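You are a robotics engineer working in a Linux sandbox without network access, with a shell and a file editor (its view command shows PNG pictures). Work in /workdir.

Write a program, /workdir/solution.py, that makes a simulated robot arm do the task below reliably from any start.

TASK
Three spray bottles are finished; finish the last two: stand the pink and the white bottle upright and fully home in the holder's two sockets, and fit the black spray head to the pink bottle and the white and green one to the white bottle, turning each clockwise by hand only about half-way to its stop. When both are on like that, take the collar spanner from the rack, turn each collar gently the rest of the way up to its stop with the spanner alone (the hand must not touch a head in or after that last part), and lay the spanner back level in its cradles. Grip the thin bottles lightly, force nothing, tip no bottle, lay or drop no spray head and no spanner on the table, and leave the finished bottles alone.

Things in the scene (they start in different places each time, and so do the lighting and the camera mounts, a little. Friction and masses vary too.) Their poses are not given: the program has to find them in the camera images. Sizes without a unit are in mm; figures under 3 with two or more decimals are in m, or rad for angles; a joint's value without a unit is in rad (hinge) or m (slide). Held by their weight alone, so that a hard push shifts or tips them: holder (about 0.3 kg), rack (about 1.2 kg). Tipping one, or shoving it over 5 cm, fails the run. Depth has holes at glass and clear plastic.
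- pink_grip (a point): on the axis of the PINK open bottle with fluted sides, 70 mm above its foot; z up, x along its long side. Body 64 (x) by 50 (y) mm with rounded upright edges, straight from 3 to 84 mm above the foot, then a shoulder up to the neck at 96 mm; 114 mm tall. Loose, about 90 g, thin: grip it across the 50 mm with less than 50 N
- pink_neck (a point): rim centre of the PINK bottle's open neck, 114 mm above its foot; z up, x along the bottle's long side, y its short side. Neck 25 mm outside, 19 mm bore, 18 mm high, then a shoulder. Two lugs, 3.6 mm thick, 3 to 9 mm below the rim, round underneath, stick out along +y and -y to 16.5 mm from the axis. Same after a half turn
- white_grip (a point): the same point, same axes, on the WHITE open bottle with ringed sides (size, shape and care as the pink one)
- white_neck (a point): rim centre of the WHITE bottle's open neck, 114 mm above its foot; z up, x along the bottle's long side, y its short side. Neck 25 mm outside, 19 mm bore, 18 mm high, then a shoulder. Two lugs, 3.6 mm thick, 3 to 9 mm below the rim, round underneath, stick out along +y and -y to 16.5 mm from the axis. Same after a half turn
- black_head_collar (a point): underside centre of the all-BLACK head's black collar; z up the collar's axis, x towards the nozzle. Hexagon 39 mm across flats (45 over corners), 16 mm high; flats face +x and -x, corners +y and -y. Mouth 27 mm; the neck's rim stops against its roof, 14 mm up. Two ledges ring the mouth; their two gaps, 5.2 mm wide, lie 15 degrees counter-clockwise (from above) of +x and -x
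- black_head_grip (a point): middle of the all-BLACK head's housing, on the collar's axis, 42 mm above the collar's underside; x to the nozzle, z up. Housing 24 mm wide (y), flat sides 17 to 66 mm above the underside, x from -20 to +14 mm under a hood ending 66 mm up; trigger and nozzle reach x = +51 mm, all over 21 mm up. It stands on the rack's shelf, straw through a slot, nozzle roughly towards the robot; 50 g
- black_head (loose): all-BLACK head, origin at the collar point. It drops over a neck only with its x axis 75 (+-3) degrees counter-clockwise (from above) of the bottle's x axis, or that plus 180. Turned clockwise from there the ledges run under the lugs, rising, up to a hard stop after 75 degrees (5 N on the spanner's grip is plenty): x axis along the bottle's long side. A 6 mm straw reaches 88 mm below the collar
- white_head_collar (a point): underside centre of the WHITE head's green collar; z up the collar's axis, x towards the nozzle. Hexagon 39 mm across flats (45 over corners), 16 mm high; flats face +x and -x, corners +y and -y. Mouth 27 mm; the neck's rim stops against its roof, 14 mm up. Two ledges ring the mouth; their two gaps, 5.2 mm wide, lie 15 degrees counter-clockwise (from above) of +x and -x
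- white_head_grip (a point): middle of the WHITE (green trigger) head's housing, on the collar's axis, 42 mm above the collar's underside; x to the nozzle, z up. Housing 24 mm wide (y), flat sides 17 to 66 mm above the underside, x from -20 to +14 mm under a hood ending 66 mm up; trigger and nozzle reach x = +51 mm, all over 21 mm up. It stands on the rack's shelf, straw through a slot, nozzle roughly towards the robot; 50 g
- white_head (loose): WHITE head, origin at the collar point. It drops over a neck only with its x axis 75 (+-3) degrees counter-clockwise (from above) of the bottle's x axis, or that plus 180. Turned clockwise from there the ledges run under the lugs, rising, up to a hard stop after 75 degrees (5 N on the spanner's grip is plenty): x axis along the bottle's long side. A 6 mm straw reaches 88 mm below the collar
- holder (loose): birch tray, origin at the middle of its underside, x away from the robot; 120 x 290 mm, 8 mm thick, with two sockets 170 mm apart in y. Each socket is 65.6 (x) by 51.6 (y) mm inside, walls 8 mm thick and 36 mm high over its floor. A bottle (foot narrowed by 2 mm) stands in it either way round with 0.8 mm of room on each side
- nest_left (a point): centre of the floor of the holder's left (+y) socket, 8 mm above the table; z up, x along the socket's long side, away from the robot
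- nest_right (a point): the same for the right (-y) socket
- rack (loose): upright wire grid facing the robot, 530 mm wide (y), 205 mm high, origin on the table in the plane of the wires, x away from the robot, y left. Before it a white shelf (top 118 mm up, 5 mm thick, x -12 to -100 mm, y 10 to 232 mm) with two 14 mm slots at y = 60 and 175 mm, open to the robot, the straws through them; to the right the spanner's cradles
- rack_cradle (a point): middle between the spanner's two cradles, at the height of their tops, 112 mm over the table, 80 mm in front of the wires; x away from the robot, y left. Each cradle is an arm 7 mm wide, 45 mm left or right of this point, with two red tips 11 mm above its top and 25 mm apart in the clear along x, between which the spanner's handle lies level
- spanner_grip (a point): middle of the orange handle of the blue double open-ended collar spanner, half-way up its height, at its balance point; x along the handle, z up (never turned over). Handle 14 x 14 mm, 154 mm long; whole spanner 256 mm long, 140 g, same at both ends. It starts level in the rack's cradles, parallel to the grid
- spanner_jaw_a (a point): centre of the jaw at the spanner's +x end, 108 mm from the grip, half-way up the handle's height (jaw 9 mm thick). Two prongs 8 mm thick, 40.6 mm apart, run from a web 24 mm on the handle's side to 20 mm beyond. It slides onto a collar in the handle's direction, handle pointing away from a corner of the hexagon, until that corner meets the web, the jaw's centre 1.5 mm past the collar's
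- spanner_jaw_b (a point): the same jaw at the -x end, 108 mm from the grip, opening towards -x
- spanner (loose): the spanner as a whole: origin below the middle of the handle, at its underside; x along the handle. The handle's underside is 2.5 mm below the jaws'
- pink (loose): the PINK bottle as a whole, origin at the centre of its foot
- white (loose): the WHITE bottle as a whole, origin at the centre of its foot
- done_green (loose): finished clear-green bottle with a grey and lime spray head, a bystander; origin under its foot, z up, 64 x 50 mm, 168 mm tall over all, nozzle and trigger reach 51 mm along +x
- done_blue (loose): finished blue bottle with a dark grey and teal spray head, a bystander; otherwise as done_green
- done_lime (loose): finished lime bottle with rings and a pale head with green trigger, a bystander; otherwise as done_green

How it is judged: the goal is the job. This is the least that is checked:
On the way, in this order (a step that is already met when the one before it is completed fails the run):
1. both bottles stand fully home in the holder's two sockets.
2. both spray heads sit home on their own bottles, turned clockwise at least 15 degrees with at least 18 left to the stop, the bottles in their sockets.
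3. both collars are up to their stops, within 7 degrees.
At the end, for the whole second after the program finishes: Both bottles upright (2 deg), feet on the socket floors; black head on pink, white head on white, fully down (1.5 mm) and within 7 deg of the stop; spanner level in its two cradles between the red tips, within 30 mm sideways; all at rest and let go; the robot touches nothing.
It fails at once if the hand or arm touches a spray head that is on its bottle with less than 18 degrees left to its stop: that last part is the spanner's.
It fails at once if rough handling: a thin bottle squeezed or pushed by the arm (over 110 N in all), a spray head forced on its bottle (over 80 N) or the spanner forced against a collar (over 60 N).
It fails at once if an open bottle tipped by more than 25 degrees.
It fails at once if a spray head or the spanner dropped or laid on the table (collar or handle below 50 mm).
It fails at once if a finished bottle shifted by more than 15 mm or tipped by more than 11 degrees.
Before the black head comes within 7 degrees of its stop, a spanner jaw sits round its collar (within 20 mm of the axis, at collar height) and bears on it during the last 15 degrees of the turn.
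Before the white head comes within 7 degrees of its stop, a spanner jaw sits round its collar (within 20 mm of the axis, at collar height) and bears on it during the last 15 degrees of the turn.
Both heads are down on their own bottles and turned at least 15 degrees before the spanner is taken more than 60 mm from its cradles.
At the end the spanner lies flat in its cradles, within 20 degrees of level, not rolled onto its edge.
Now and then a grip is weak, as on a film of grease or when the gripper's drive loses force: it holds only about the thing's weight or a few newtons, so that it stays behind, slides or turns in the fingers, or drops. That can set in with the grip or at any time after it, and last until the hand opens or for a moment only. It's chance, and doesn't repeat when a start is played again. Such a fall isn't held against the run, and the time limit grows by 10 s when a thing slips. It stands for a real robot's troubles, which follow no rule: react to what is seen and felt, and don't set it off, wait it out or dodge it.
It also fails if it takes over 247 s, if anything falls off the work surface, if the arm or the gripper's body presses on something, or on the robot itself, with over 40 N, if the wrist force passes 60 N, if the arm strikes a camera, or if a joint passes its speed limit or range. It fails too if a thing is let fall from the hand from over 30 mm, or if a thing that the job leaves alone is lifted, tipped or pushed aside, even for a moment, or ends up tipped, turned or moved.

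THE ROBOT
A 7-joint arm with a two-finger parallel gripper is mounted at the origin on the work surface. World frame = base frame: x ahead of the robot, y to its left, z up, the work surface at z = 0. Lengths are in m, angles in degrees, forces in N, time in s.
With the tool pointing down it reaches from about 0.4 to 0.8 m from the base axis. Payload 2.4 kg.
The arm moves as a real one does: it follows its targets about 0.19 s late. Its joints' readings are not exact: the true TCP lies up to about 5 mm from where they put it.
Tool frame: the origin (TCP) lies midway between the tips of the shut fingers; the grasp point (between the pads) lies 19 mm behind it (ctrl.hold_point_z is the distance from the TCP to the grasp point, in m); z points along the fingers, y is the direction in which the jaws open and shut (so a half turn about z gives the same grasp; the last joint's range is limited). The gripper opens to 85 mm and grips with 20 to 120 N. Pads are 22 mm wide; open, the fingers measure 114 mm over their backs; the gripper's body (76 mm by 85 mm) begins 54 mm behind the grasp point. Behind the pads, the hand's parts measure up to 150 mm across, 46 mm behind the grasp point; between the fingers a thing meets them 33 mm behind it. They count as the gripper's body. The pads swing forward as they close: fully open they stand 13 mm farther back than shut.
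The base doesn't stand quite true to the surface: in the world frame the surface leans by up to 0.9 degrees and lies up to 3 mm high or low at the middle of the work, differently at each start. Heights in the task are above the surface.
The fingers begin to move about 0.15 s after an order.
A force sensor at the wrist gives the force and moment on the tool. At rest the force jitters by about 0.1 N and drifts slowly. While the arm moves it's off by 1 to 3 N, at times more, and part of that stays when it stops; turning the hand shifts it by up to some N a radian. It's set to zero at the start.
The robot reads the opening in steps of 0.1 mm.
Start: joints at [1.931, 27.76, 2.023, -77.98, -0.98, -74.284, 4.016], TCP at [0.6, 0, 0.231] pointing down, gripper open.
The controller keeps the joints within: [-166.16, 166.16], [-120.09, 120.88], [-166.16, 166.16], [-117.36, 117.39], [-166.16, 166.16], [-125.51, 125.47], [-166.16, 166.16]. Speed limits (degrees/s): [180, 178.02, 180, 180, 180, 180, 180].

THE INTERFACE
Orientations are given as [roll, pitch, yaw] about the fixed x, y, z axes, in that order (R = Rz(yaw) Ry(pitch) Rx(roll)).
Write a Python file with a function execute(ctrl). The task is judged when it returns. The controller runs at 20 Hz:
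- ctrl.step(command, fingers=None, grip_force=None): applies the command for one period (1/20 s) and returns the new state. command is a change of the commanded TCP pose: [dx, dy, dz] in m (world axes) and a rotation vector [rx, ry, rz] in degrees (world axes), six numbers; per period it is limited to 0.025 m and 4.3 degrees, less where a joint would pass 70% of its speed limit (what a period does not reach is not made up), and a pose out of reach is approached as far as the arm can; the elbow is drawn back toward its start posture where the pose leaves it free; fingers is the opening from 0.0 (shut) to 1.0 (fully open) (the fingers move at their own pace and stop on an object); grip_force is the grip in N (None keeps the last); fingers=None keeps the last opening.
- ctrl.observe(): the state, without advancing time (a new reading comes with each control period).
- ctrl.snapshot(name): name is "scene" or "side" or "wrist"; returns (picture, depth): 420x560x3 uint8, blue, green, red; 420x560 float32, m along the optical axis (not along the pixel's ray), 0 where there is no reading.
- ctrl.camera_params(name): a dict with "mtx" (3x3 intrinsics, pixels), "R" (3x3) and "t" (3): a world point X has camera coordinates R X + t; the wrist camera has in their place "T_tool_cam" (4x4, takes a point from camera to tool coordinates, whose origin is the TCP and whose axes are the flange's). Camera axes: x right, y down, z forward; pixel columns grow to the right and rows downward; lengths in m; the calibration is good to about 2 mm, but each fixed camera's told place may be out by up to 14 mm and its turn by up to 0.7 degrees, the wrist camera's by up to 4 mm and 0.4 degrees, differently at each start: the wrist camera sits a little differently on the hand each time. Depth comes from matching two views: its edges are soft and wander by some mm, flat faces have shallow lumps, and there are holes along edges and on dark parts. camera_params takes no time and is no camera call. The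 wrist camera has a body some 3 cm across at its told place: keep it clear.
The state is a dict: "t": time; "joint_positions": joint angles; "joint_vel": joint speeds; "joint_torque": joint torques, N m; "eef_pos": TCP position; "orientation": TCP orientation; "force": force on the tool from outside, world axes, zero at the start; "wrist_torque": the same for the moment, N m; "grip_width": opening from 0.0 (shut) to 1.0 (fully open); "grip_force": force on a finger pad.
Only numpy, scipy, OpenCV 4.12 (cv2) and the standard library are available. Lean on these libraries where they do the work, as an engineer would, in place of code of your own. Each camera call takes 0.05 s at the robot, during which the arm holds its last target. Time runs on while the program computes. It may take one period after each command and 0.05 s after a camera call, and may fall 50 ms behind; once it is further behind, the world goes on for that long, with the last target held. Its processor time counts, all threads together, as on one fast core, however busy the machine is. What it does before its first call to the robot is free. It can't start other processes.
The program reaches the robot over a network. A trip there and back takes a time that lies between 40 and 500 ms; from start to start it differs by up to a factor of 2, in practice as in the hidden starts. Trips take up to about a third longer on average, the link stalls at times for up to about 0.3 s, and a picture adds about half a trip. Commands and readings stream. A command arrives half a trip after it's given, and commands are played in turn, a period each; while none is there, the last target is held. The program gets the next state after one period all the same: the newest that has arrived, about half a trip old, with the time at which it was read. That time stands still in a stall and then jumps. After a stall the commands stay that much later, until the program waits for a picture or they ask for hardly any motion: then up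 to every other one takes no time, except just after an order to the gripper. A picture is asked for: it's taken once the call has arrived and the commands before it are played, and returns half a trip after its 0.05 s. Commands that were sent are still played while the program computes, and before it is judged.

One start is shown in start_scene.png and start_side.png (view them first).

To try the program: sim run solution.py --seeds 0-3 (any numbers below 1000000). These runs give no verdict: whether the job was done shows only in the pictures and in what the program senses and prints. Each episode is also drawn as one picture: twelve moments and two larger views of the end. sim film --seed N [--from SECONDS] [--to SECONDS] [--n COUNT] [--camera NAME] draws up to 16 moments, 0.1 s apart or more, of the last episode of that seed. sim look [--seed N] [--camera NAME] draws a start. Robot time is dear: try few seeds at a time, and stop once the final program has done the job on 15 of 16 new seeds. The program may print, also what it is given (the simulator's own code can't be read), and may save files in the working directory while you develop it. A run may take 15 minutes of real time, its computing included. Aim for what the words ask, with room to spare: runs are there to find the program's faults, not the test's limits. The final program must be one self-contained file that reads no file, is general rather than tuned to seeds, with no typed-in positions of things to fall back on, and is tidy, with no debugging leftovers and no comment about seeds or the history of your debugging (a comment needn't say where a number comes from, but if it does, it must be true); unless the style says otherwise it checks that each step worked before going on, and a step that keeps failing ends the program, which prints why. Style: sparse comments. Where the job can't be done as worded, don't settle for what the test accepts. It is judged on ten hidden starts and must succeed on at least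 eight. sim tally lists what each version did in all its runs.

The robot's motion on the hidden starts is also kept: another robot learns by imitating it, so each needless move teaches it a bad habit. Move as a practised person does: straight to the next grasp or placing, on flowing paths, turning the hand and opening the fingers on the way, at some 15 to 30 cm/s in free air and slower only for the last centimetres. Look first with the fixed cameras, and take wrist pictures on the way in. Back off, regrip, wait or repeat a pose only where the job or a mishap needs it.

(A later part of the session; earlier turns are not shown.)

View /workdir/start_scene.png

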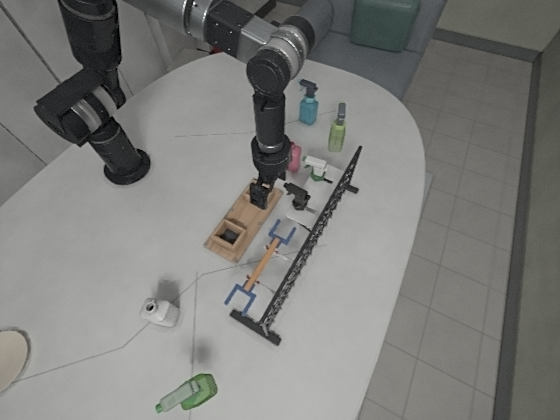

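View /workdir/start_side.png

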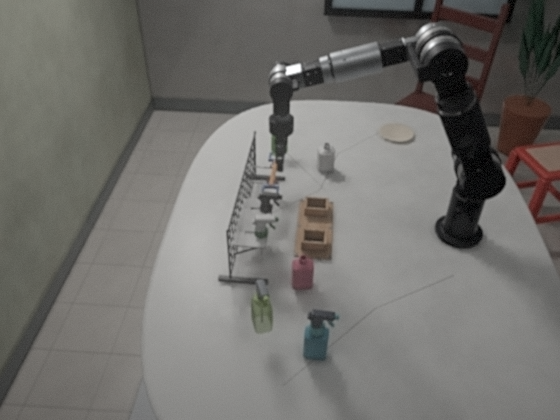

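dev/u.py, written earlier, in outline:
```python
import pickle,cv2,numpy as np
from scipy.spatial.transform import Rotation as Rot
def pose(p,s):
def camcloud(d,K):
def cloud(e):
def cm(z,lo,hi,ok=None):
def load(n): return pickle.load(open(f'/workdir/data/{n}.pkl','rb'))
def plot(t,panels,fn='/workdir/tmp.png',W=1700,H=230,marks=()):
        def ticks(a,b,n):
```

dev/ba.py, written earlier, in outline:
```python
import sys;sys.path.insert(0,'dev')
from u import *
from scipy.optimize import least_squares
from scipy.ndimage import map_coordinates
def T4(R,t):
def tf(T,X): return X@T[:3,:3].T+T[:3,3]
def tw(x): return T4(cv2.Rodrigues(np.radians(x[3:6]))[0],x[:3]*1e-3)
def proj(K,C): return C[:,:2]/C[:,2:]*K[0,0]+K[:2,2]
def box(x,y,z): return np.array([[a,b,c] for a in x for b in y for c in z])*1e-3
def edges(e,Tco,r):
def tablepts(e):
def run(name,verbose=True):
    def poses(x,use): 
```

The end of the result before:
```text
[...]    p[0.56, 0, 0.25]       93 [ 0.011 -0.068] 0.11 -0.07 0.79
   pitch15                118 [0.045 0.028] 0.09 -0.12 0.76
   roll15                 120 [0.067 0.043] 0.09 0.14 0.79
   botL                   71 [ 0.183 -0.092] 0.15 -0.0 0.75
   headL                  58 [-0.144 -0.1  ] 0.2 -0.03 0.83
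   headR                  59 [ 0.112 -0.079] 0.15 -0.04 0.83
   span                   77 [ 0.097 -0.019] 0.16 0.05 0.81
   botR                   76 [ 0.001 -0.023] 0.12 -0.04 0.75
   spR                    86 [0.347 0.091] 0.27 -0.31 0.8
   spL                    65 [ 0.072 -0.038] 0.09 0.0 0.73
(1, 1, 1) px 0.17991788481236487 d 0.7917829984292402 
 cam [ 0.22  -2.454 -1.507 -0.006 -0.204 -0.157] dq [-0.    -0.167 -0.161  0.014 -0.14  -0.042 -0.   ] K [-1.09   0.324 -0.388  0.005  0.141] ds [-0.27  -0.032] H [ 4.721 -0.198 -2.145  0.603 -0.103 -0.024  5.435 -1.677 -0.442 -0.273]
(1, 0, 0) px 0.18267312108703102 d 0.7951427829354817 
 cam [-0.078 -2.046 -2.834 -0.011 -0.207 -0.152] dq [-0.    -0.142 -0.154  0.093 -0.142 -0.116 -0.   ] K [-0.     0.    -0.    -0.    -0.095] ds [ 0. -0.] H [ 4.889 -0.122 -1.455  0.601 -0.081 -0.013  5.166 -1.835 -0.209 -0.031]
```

```bash
cd /workdir; python3 - <<'E'
import sys;sys.path.insert(0,'dev')
from u import *
log,shots=load('c3')
ims=np.array([s[1][0] for s in shots[1:20]]).astype(np.float32);im=np.median(ims,0)
ds=np.array([s[1][1] for s in shots[1:20]]);ds[ds==0]=np.nan;d=np.nanmedian(ds,0)
g=(255*(im/255)**.6).astype(np.uint8)
a=cv2.resize(g[260:420,:280],None,fx=6,fy=6,interpolation=cv2.INTER_CUBIC)
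b=cv2.resize(g[260:420,280:],None,fx=6,fy=6,interpolation=cv2.INTER_CUBIC)
for z,o in ((a,0),(b,280)):
  for x in range(0,280,20): cv2.putText(z,str(x+o),(x*6+3,12),0,.45,(0,0,255));cv2.line(z,(x*6+3,0),(x*6+3,960),(0,200,255))
  for y in range(260,420,20): cv2.putText(z,str(y),(0,(y-260)*6+3),0,.45,(0,0,255));cv2.line(z,(0,(y-260)*6+3),(1680,(y-260)*6+3),(0,200,255))
cv2.imwrite('tmp.png',np.vstack([a,b]))
p=shots[1][1][2];T=p['T_tool_cam'];C=camcloud(np.nan_to_num(d),p['mtx'])@T[:3,:3].T+T[:3,3]
cv2.imwrite('tmp2.png',cv2.resize(np.vstack([cm(C[260:,:,0],-.02,.04),cm(C[260:,:,2],-.09,0)]),None,fx=3,fy=3))
for u,v in ((150,285),(120,312),(150,300),(110,360),(130,400),(30,360),(250,385),(250,410),(380,285),(400,312),(375,300),(400,370),(500,370)): print(u,v,C[v,u]*1e3,d[v,u],np.nanstd(ds[:,v,u]))
E
```

View /workdir/tmp.png

View /workdir/tmp2.png

```text
150 285 [  8.355 -42.676 -23.962] 0.13308494 0.00086811103
120 312 [ 11.44  -43.985 -46.207] 0.11094336 0.0005734561
150 300 [  2.936 -42.569 -25.995] 0.13277811 0.0006921437
110 360 [ 17.681 -32.704 -74.734] 0.08186627 0.0004494491
130 400 [ 17.582 -23.126 -86.113] 0.07104952 0.0005324617
30 360 [  7.447 -62.33  -63.146] 0.095983565 0.0004896553
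250 385 [-18.189  -2.441 -46.546] 0.11956197 0.025497148
250 410 [ 11.516   1.494 -83.165] 0.0756993 0.0006772794
380 285 [ 11.387  45.441 -29.466] 0.12696666 0.00063815404
400 312 [ 11.329  47.237 -46.346] 0.11088769 0.0007686242
375 300 [  7.902  42.651 -34.02 ] 0.12367192 0.0009994586
400 370 [ 17.647  35.927 -78.063] 0.07873531 0.00053966226
500 370 [ 12.493  63.408 -72.617] 0.085494034 0.00061563693
<stdin>:5: RuntimeWarning: All-NaN slice encountered
```

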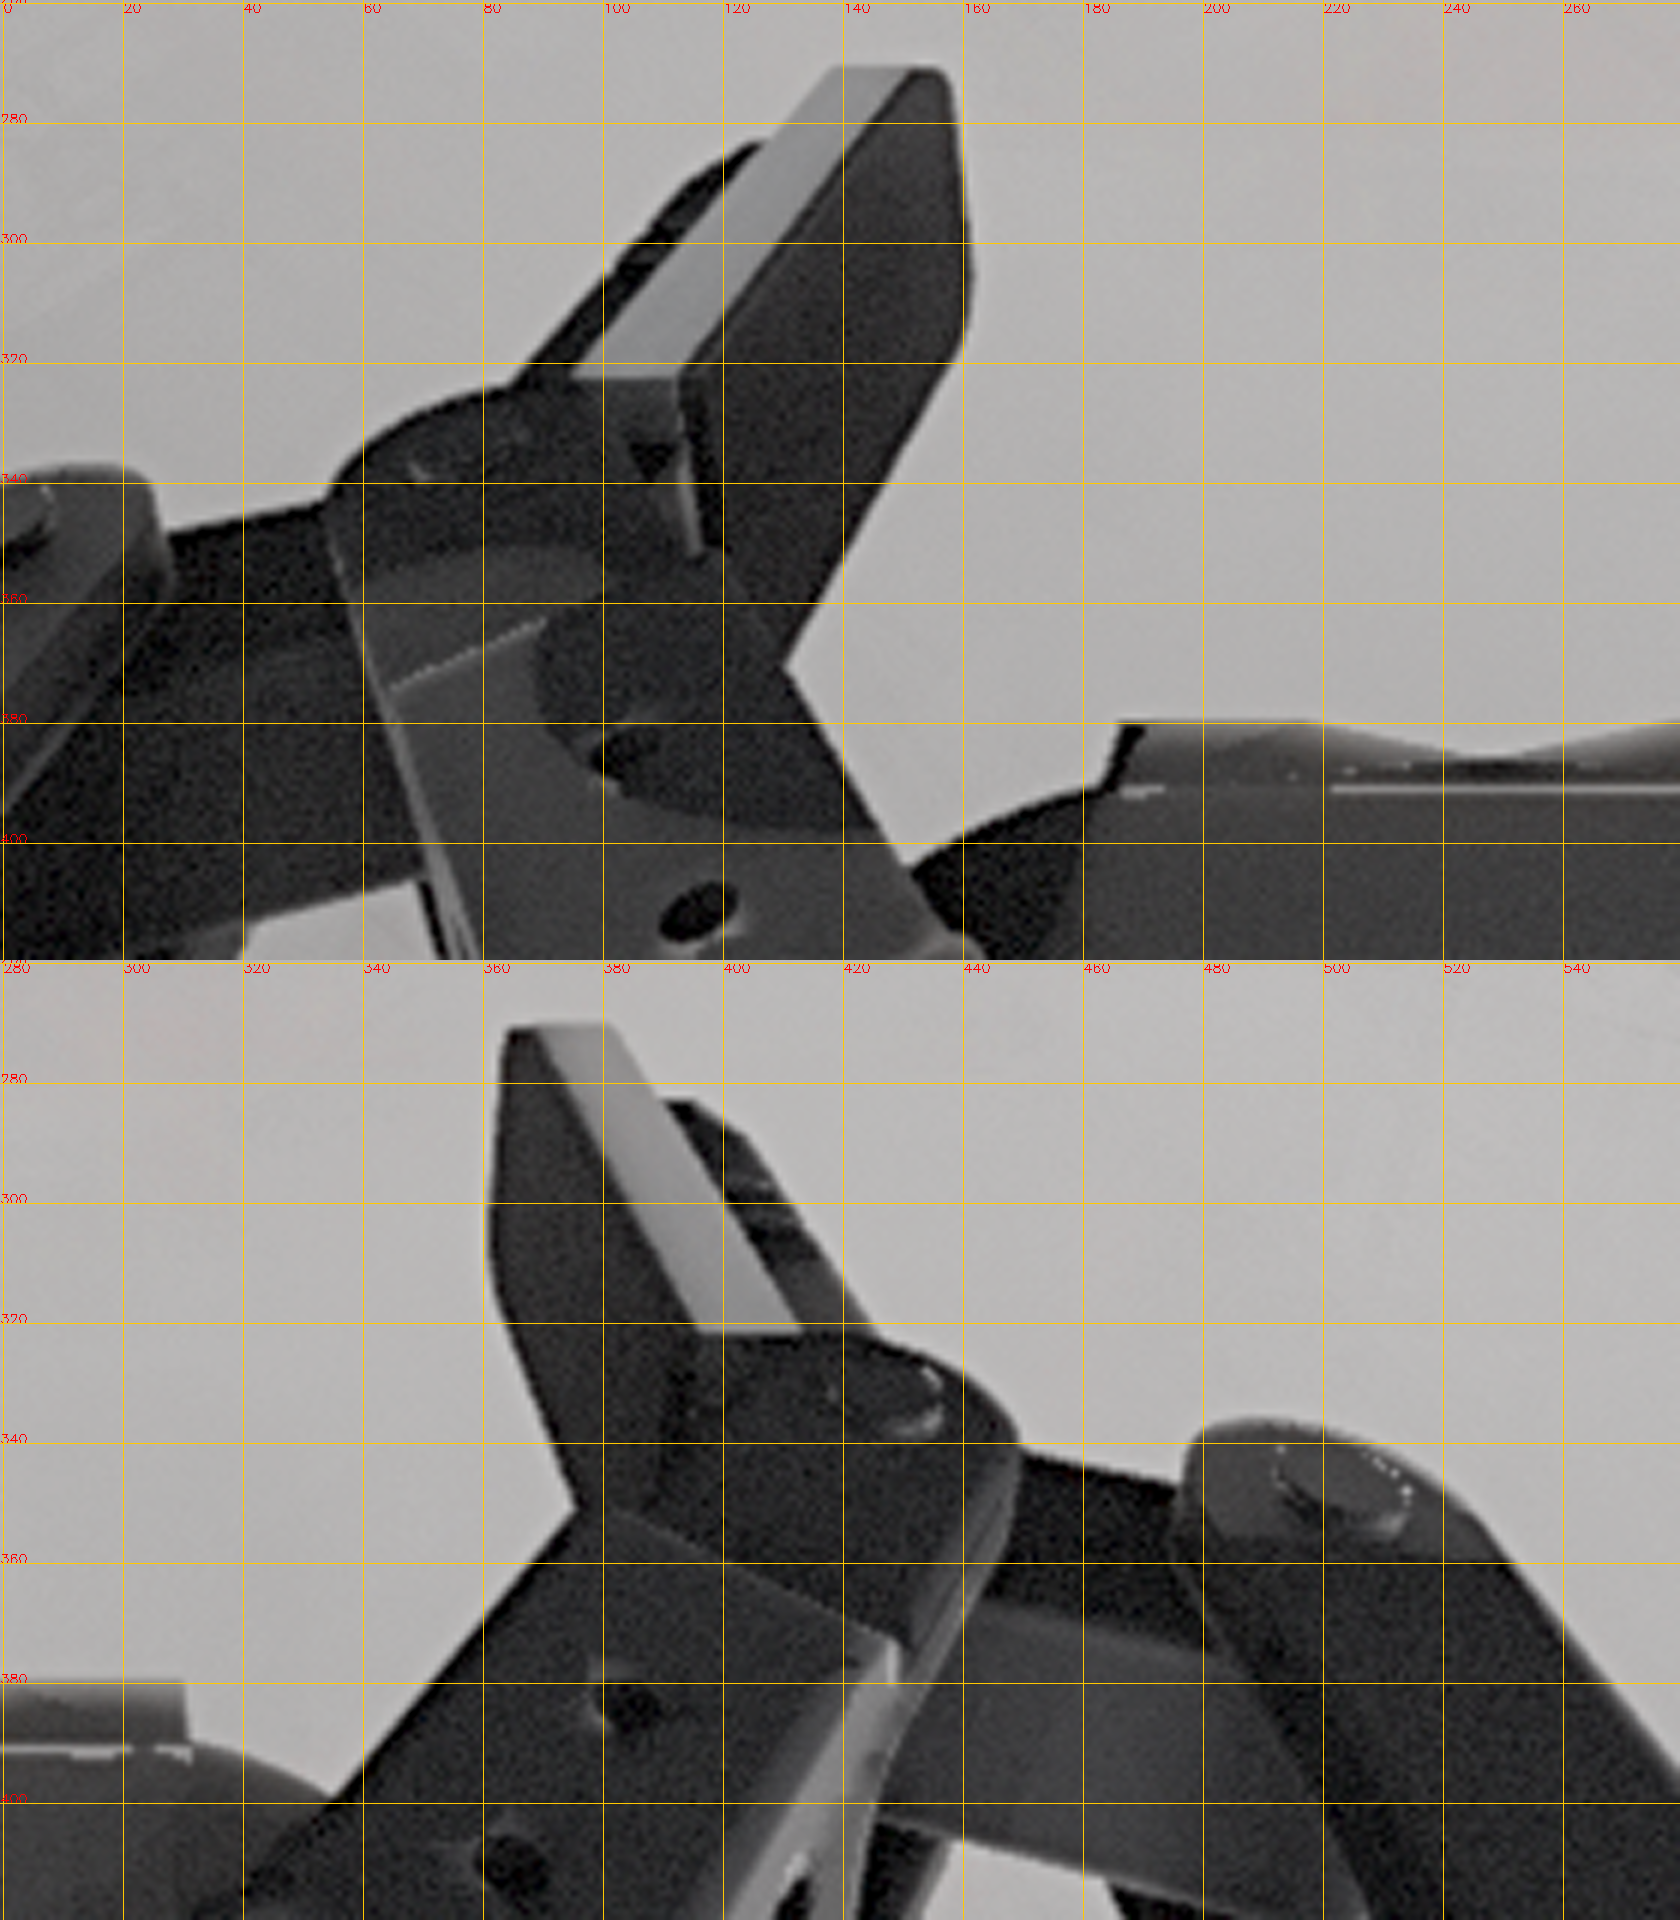

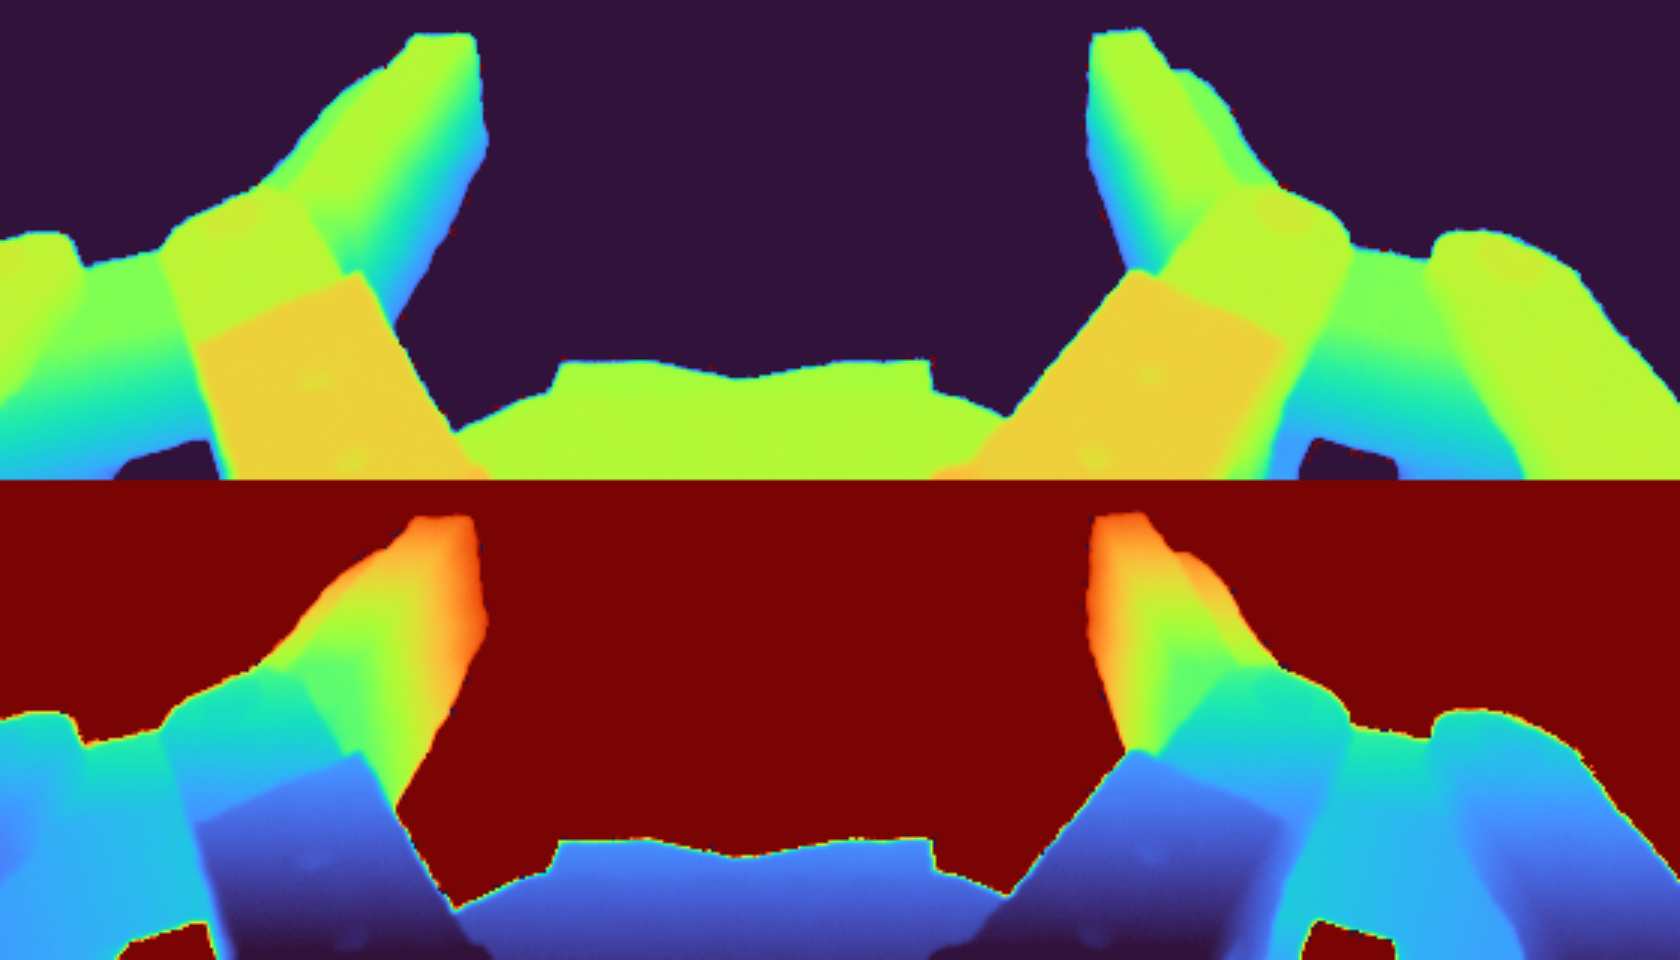

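```bash
cd /workdir; cat > dev/gcal.py <<'E'
import sys;sys.path.insert(0,'dev')
from ba import *
sh3=load('c3')[1];p=sh3[0][1][2];K=p['mtx'];T=p['T_tool_cam']
BA={3:np.array([-0.34,0.70,0.0,0.09,0.10,0.10]),2:np.array([-0.09,-2.1,-2.75,-0.02,-0.205,-0.156])}
Tc=T@tw(BA[3])
def bp(u,v,ax,val):
    r=Tc[:3,:3]@np.array([(u-K[0,2])/K[0,0],(v-K[1,2])/K[0,0],1]);o=Tc[:3,3]*1e3
    return o+r*(val-o[ax])/r[ax]
# right finger; bright side to the left of travel (in the picture)
S=[(bp(361,300,1,42.7),bp(363,277,1,42.7),1),
   (bp(373.5,346,0,-11),bp(363.5,319,0,-11),1),
   (bp(341,393,0,17.6),bp(366,363,0,17.6),1),
   (bp(453,341.3,0,6.5),bp(472,345.8,0,6.5),1),
   (bp(286,379.5,0,10),bp(306,379.5,0,10),1),
   (bp(394,316.5,0,11),bp(372,276,0,11),-1),
   (bp(399,321.5,0,11),bp(409,321.5,0,11),1),
   (bp(393,289,0,11),bp(410,317,0,11),-1),
   (bp(528,355.5,0,12.5),bp(552,388,0,12.5),1)]
S=np.array([np.r_[a,b] if s>0 else np.r_[b,a] for a,b,s in S]);print(S)
NS=8
def samples(S):
    S=S.reshape(-1,2,3);M=S[:,::-1]*[1,-1,1];A=np.concatenate([S,M])*1e-3
    u=np.linspace(0,1,NS)[None,:,None];X=A[:,:1]+(A[:,1:]-A[:,:1])*u
    return X.reshape(-1,3),np.repeat(A[:,1]-A[:,0],NS,0)
def match(g,Tco,S,r):
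    X,D=samples(S);q=proj(K,tf(Tco,X));d=proj(K,tf(Tco,X+D*.01))-q;d/=np.linalg.norm(d,axis=1)[:,None];n=np.c_[d[:,1],-d[:,0]]
    ss=np.arange(-r-1,r+1.1,.5);pts=q[:,None]+ss[None,:,None]*n[:,None]
    pr=map_coordinates(g,[pts[...,1],pts[...,0]],order=1,mode='nearest');gr=pr[:,2:]-pr[:,:-2];k=gr[:,1:-1].argmax(1)+1;i=np.arange(len(k))
    a,b,c=gr[i,k-1],gr[i,k],gr[i,k+1];o=ss[k+1]+.5*np.clip(.5*(a-c)/np.minimum(a-2*b+c,-1e-6),-1,1)
    ok=(b>8)&(q[:,0]>2)&(q[:,0]<557)&(q[:,1]<417)
    if r>4: ok&=np.tile(np.repeat([1,1,1,1,1,0,0,0,1],NS),2)>0
    return n,q+o[:,None]*n,ok
def r1(x,S,m):
    X,_=samples(S);return ((proj(K,tf(np.linalg.inv(T@tw(x)),X))-m[1])*m[0]).sum(1)*m[2]
if __name__=='__main__':
  G=[cv2.GaussianBlur(cv2.cvtColor(load(f's{i}')['wrist'][0],cv2.COLOR_BGR2GRAY).astype(np.float32),(0,0),.7) for i in range(12)]
  xs=np.zeros((12,6));sg=np.array([2.5]*3+[.25]*3)
  for i,g in enumerate(G):
    for r in (18,10,5,3,2):
        m=match(g,np.linalg.inv(T@tw(xs[i])),S,r);xs[i]=least_squares(lambda x:np.r_[r1(x,S,m)/(.15*r),x/sg],xs[i],loss='cauchy').x
  print(xs);S0=S.copy()
  # depth on the flat faces of the knuckles and pads
  Cs=[]
  for i in range(12):
    e=load(f's{i}')['wrist'];C=camcloud(e[1],K);P=tf(T@tw(xs[i]),C)*1e3;ay=np.abs(P[...,1])
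    def sel(m): 
        m=cv2.erode((m|(e[1]==0)).astype(np.uint8),np.ones((7,7)))&(e[1]>0);c=C[m>0];return c[::max(1,len(c)//150)]
    Cs.append((sel((np.abs(P[...,0]-17.6)<1.5)&(P[...,2]<-60)),sel((np.abs(P[...,0]-11.3)<1.2)&(P[...,2]>-48)&(P[...,2]<-15)),sel((np.abs(ay-42.7)<1.)&(np.abs(P[...,0])<9)&(P[...,2]>-48)&(P[...,2]<-15))))
  for it in range(2):
    ms=[match(g,np.linalg.inv(T@tw(x)),S,2) for g,x in zip(G,xs)]
    def res(z):
        xs=z[:72].reshape(12,6);S=z[72:].reshape(-1,6)
        return np.r_[np.concatenate([r1(x,S,m) for x,m in zip(xs,ms)])/.3,(S-S0).ravel()/1.,np.concatenate([(xs[k]-BA[k])/[.4,.1,.4,.02,.1,.3] for k in BA]),(xs/sg).ravel()]
    z=least_squares(res,np.r_[xs.ravel(),S.ravel()],loss='soft_l1').x;xs=z[:72].reshape(12,6);S=z[72:].reshape(-1,6)
  print(xs,xs.mean(0));print(repr(S.round(2)))
  R=np.array([r1(x,S,m) for x,m in zip(xs,ms)]).reshape(12,18,NS);print(np.median(np.abs(R),(0,2)));print(R.mean(2).std(0))
  for i in range(12):
    a,b,c=[tf(T@tw(xs[i]),c)*1e3 for c in Cs[i]];print(i,(T@tw(xs[i]))[:3,3]*1e3-T[:3,3]*1e3,np.array([a[a[:,1]<0,0].mean(),a[a[:,1]>0,0].mean(),b[:,0].mean(),c[c[:,1]<0,1].mean(),c[c[:,1]>0,1].mean()]))
  np.save('data/S.npy',S)
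E
python3 dev/gcal.py 2>&1 | grep -v Warn
```

```text
  a,b,c=[tf(T@tw(xs[i]),c)*1e3 for c in Cs[i]];print(i,(T@tw(xs[i]))[:3,3]*1e3-T[:3,3]*1e3,np.array([a[a[:,1]<0,0].mean(),a[a[:,1]>0,0].mean(),b[:,0].mean(),c[c[:,1]<0,1].mean(),c[c[:,1]>0,1].mean()]))
  ret = ret.dtype.type(ret / rcount)
[[ -5.131  42.7   -14.683   6.091  42.7   -14.995]
 [-11.     42.829 -36.273 -11.     42.98  -19.793]
 [ 17.6    20.78  -85.177  17.6    28.147 -76.605]
 [  6.5    60.59  -55.485   6.5    65.288 -57.509]
 [ 10.      9.393 -73.655  10.     14.395 -73.685]
 [ 11.     43.982 -23.082  11.     44.173 -49.271]
 [ 11.     44.9   -51.843  11.     48.001 -51.865]
 [ 11.     49.154 -49.568  11.     49.12  -32.755]
 [ 12.5    73.061 -68.536  12.5    71.27  -79.127]]
[[-1.615 -0.869 -1.123  0.364  0.189  0.119]
 [ 1.969  0.256 -1.31   0.549  0.289 -0.062]
 [-0.603 -1.248 -2.747  0.333 -0.086 -0.402]
 [-0.161  1.386  0.089  0.404  0.03   0.003]
 [ 0.201  3.154 -4.385  0.387 -0.037  0.144]
 [-1.013  4.737 -2.384  0.429 -0.012 -0.272]
 [-1.581  0.753  1.121  0.452  0.131 -0.044]
 [ 1.992  1.643 -0.631  0.571 -0.263  0.172]
 [ 1.174  0.446 -0.986  0.422 -0.007 -0.434]
 [-1.701  0.537 -0.324  0.076  0.027 -0.147]
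 [ 1.866 -0.548 -3.899  0.168  0.228 -0.052]
 [-0.216 -0.929 -3.816  0.481 -0.378 -0.217]]
[[-1.625 -1.546 -0.934  0.059  0.198  0.123]
 [ 2.21  -1.03  -1.216 -0.052  0.184 -0.021]
 [-0.558 -2.074 -2.643 -0.026 -0.092 -0.398]
 [-0.302  0.688  0.182  0.092  0.081 -0.015]
 [ 0.269  2.483 -4.296  0.095 -0.069  0.15 ]
 [-0.926  3.918 -2.288  0.054 -0.054 -0.264]
 [-1.64   0.095  1.29   0.155  0.159 -0.064]
 [ 1.712  0.866 -0.731  0.247 -0.19   0.131]
 [ 1.216 -0.299 -0.864  0.091 -0.028 -0.442]
 [-1.708 -0.136 -0.176 -0.222  0.036 -0.149]
 [ 1.881 -1.254 -3.827 -0.12   0.233 -0.051]
 [-0.084 -1.888 -3.632  0.04  -0.434 -0.194]] [ 0.037 -0.015 -1.595  0.035  0.002 -0.099]
array([[ -5.13,  42.59, -14.87,   6.08,  42.62, -14.72],
       [-10.72,  42.75, -36.26, -10.87,  42.84, -19.79],
       [ 17.88,  20.73, -85.18,  17.61,  27.98, -76.52],
       [  6.98,  60.38, -56.05,   7.22,  65.02, -58.22],
       [ 10.07,   9.4 , -73.57,   9.74,  14.35, -73.19],
       [ 11.48,  43.68, -23.12,  11.16,  43.96, -49.3 ],
       [ 10.5 ,  44.91, -51.05,  10.63,  48.  , -51.21],
       [ 11.57,  49.06, -49.58,  11.49,  49.15, -32.77],
       [ 11.62,  73.94, -68.59,  11.65,  72.6 , -79.22]])
[0.077 0.096 0.122 0.097 0.105 0.149 0.108 0.094 0.055 0.1   0.095 0.106 0.092 0.104 0.125 0.092 0.078 0.   ]
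[0.093 0.084 0.154 0.076 0.1   0.145 0.193 0.114 0.049 0.184 0.105 0.164 0.082 0.131 0.101 0.132 0.066 0.   ]
0 [ 1.758 -1.623 -0.424] [    nan  17.421  11.035 -42.779  42.799]
1 [ 1.345  2.212 -0.851] [    nan     nan  11.169 -42.752  42.519]
2 [ 2.774 -0.556 -1.895] [    nan     nan  10.991 -42.847  42.869]
3 [-0.71  -0.303 -0.033] [ 17.173  17.546  11.086 -42.695  42.754]
4 [-1.074  0.262 -4.844] [ 18.332  17.209  11.037 -42.798  42.791]
5 [-3.046 -0.934 -3.361] [ 17.364  17.405  11.103 -42.65   42.772]
6 [-0.477 -1.64   1.203] [ 17.044  16.949  11.086 -42.779  42.719]
7 [-0.609  1.71  -0.959] [ 18.794  17.925  11.017 -42.839  42.705]
8 [ 0.543  1.216 -0.735] [ 17.164     nan  10.969 -42.851  42.691]
9 [ 0.186 -1.708 -0.125] [ 16.868  17.355  11.116 -42.714  42.7  ]
10 [ 2.345  1.882 -3.273] [ 18.339     nan  10.974 -42.828  42.754]
11 [ 2.895 -0.082 -2.895] [ 16.974  17.354  10.984 -42.784  42.579]
```

```bash
cd /workdir; cat > dev/shape.py <<'E'
import sys;sys.path.insert(0,'dev')
from ba import *
BA={3:np.array([-0.30,0.69,0.18,0.09,0.08,0]),2:np.array([-0.56,-2.07,-2.64,-0.026,-0.09,-0.39])}
def lev(e,seed):
    im,d,p,s=e;T=T4(Rot.from_euler('xyz',s['orientation'],degrees=True).as_matrix(),s['eef_pos'])@p['T_tool_cam']@tw(BA[seed])
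    P=tf(T,camcloud(d,p['mtx']));Q=tf(T,tablepts(e));c=np.linalg.lstsq(np.c_[Q[:,:2],np.ones(len(Q))],Q[:,2],rcond=None)[0]
    R=Rot.align_vectors([[0,0,1]],[[-c[0],-c[1],1]])[0].as_matrix();o=np.array([.5,0,c[0]*.5+c[2]])
    return ((P-o)@R.T+[.5,0,0])*1e3
def sc(P,C,a,b,ra,rb,s=6):
    im=np.full((int((rb[1]-rb[0])*s),int((ra[1]-ra[0])*s),3),255,np.uint8)
    for v in range(ra[0]//10*10,ra[1],10): cv2.line(im,((v-ra[0])*s,0),((v-ra[0])*s,9999),(255,220,200));cv2.putText(im,str(v),((v-ra[0])*s,10),0,.35,(0,0,0))
    for v in range(rb[0]//10*10,rb[1],10): cv2.line(im,(0,(rb[1]-v)*s),(9999,(rb[1]-v)*s),(255,220,200));cv2.putText(im,str(v),(0,(rb[1]-v)*s),0,.35,(0,0,0))
    for p,c in zip(P,C): cv2.circle(im,(int((p[a]-ra[0])*s),int((rb[1]-p[b])*s)),1,tuple(int(k) for k in c),-1)
    return im
if __name__=='__main__':
  HP=[];BP=[]
  for seed in (2,3):
    sh=dict((s[0],s[1]) for s in load(f'c{seed}')[1])
    for ref,y,tags in (('headR',60,('headR','headL','start')),('headL',175,('headL','headR'))):
        P=lev(sh[ref],seed);m=(P[...,2]>178)&(P[...,2]<190)&(np.abs(P[...,1]-y)<50)&(P[...,0]<680)&(sh[ref][1]>0);Q=P[m]
        c=Q[:,:2].mean(0);v=np.linalg.svd(Q[:,:2]-c,full_matrices=False)[2][0];v*=-np.sign(v[0]);R=np.array([[v[0],v[1],0],[-v[1],v[0],0],[0,0,1]])
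        for t in tags:
            P=(lev(sh[t],seed)[sh[t][1]>0]-[*c,118])@R.T;P=P[(np.abs(P[:,0])<55)&(np.abs(P[:,1])<30)&(P[:,2]>-3)&(P[:,2]<75)];HP.append(P)
    for ref,y,tags in (('botL',290,('botL','p[0.49, 0.12, 0.22]','headR')),('botR',-290,('botR','spR','p[0.49, -0.12, 0.22]'))):
        P=lev(sh[ref],seed);m=(P[...,2]>70)&(P[...,2]<120)&(np.abs(P[...,1]-y)<100)&(P[...,0]<570)&(sh[ref][1]>0);Q=P[m]
        c,(w,h),a=cv2.minAreaRect(Q[:,:2].astype(np.float32));a=np.radians(a+(90 if w<h else 0));v=[np.cos(a),np.sin(a)];R=np.array([[v[0],v[1],0],[-v[1],v[0],0],[0,0,1]]);print(w,h)
        for t in tags:
            P=(lev(sh[t],seed)[sh[t][1]>0]-[*c,0])@R.T;P=P[(np.abs(P[:,0])<45)&(np.abs(P[:,1])<40)&(P[:,2]>3)&(P[:,2]<125)];BP.append(P)
  H=np.vstack(HP);B=np.vstack(BP);col=lambda v,lo,hi:cm(v[:,None],lo,hi)[:,0]
  H=H[np.argsort(H[:,2])];B=B[np.argsort(B[:,2])]
  h=H[np.abs(H[:,1])<5];h2=H[(H[:,0]>-20)&(H[:,0]<-8)]
  a=np.hstack([sc(H,col(H[:,2],0,70),0,1,(-55,55),(-40,40)),sc(H,col(np.abs(H[:,1]),0,24),0,2,(-55,55),(-5,75)),sc(h2,col(h2[:,0],-20,0),1,2,(-35,35),(-5,75))])
  b1=B[np.abs(B[:,1])<5];b2=B[np.abs(B[:,0])<5];b3=B[(B[:,2]>20)]
  b=np.hstack([sc(b3,col(b3[:,2],70,115),0,1,(-50,50),(-65,65)),sc(b1,col(b1[:,1],-5,5),0,2,(-50,50),(-5,125)),sc(b2,col(b2[:,0],-5,5),1,2,(-45,45),(-5,125))])
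  cv2.imwrite('tmp.png',np.vstack([a,b]))
  s2=dict((s[0],s[1]) for s in load('c2')[1]);s3=dict((s[0],s[1]) for s in load('c3')[1])
  cr=lambda e,x,y:cv2.resize(e[0][y-70:y+70,x-70:x+70],None,fx=4,fy=4,interpolation=cv2.INTER_CUBIC)
  cv2.imwrite('tmp2.png',np.vstack([np.hstack([cr(s2['botL'],235,195),cr(s2['botR'],265,180),cr(s2['spR'],400,260)]),np.hstack([cr(s2['headL'],235,205),cr(s2['headL'],395,205),cr(s2['headR'],75,205)])]))
E
python3 dev/shape.py
```

View /workdir/tmp.png

View /workdir/tmp2.png

```text
236.62789916992188 197.12631225585938
240.32443237304688 169.92520141601562
216.09048461914062 191.7814483642578
156.56251525878906 289.060546875
```

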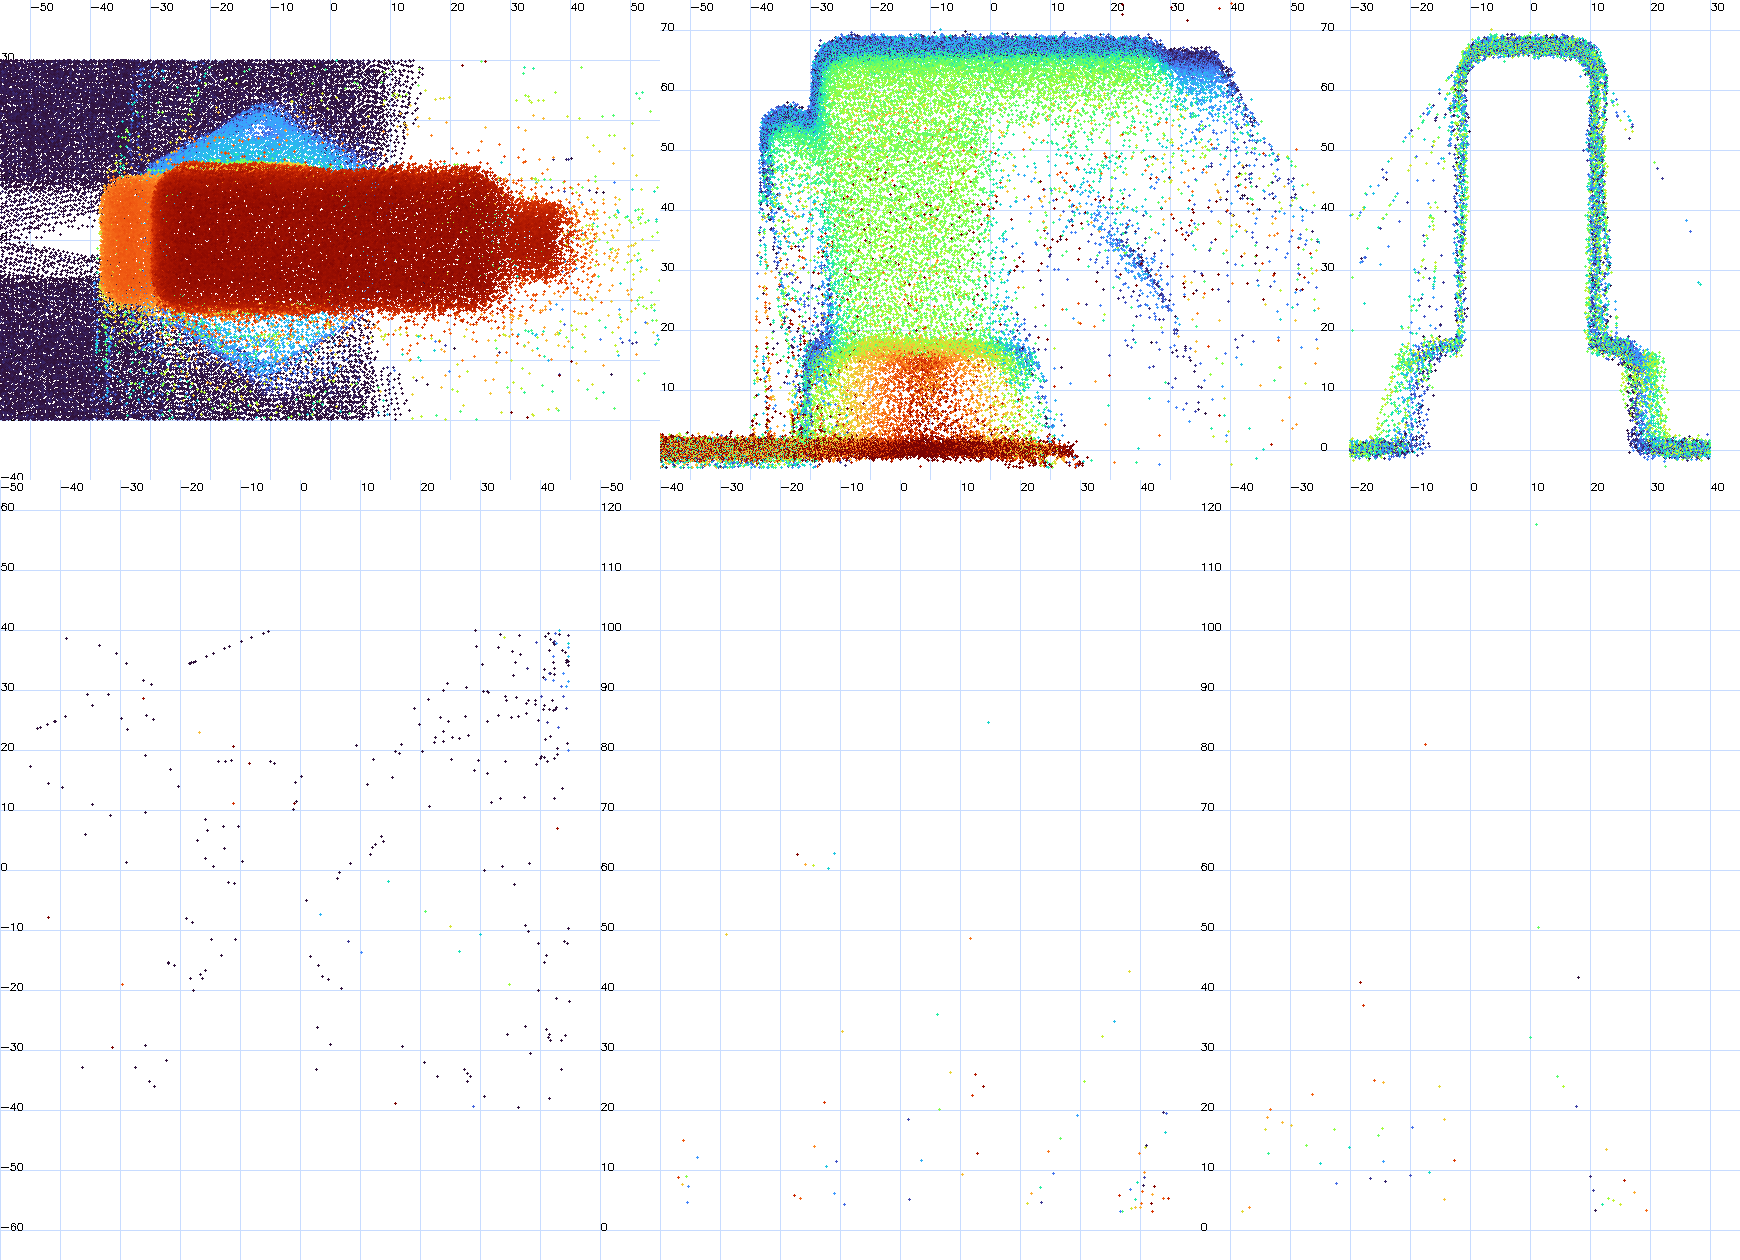

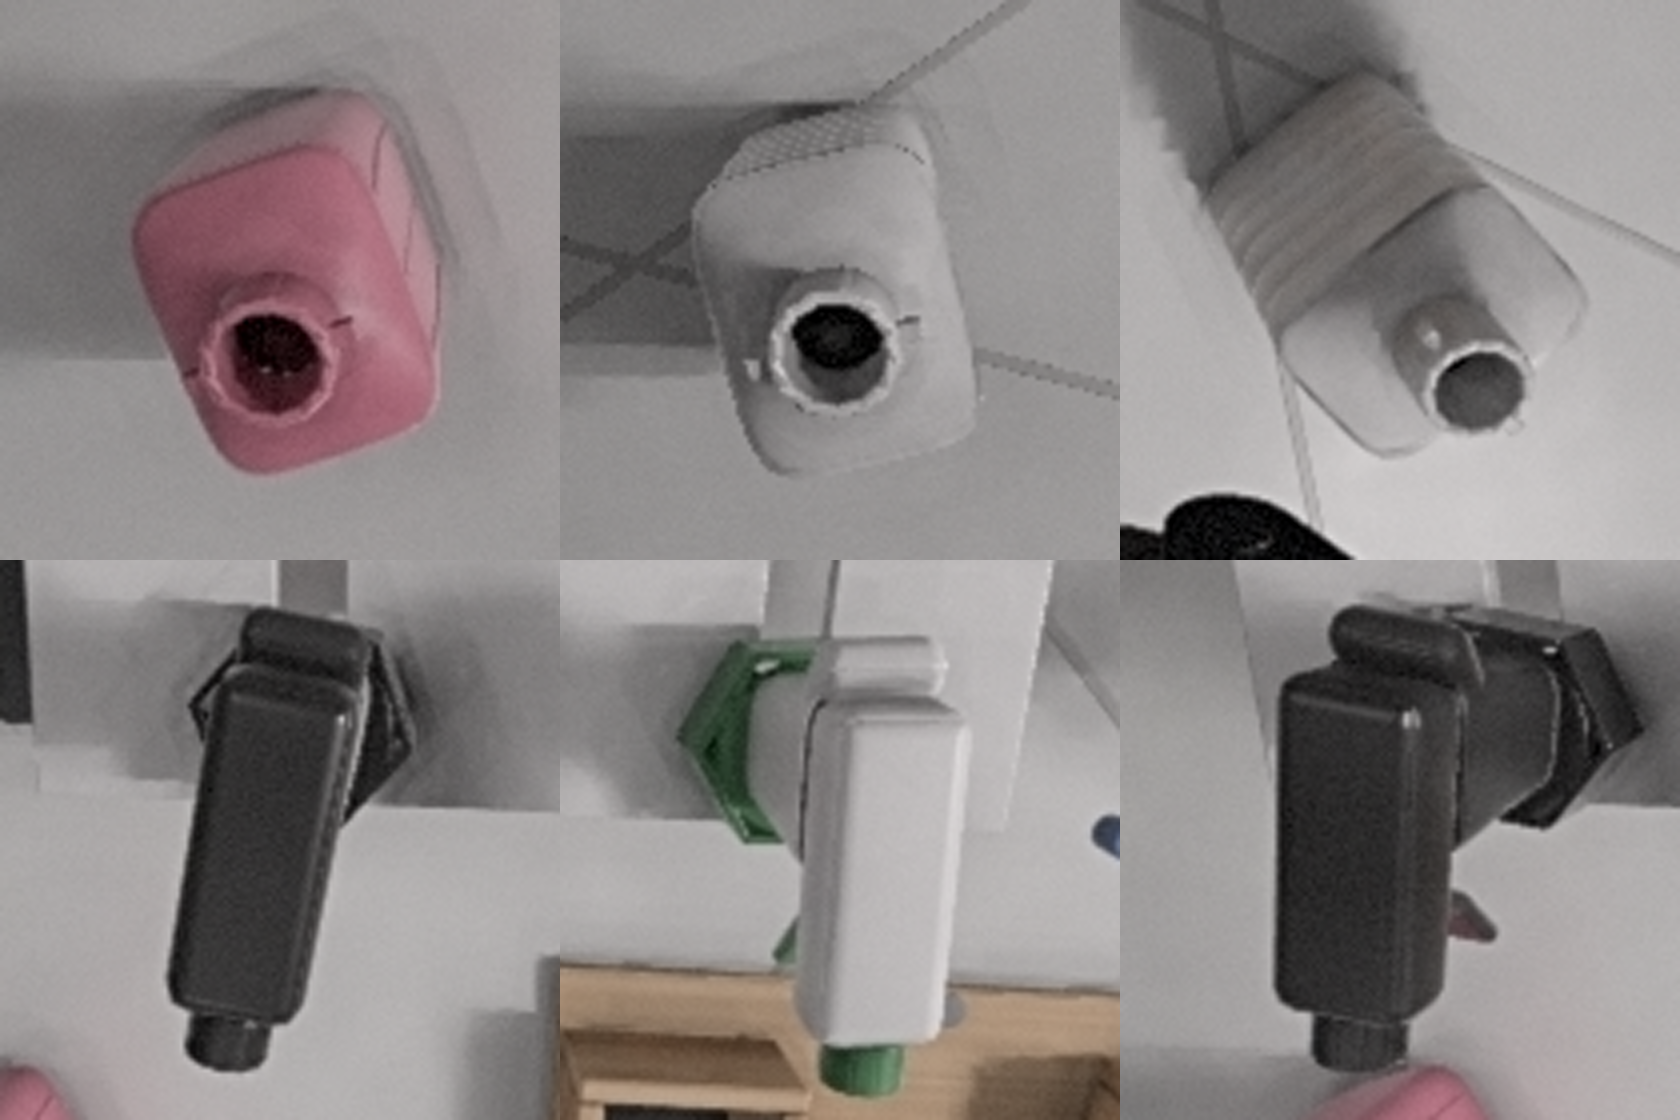

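```bash
cd /workdir; python3 - <<'E'
s=open('dev/shape.py').read()
s=s.replace("(sh[ref][1]>0);Q=P[m]\n        c,(w,h)","(sh[ref][1]>0);n,lab,st,_=cv2.connectedComponentsWithStats(cv2.morphologyEx(cv2.morphologyEx(m.astype(np.uint8),cv2.MORPH_CLOSE,np.ones((2,2))),cv2.MORPH_OPEN,np.ones((3,3))));Q=P[m&(lab==1+st[1:,4].argmax())&(P[...,2]>80)]\n        c,(w,h)")
s=s.replace("np.vstack([a,b])","b")
open('dev/shape.py','w').write(s)
E
python3 dev/shape.py
```

View /workdir/tmp.png

```text
64.55132293701172 49.6735954284668
65.11665344238281 49.40907287597656
65.83692932128906 52.4131965637207
49.10440444946289 62.861209869384766
```

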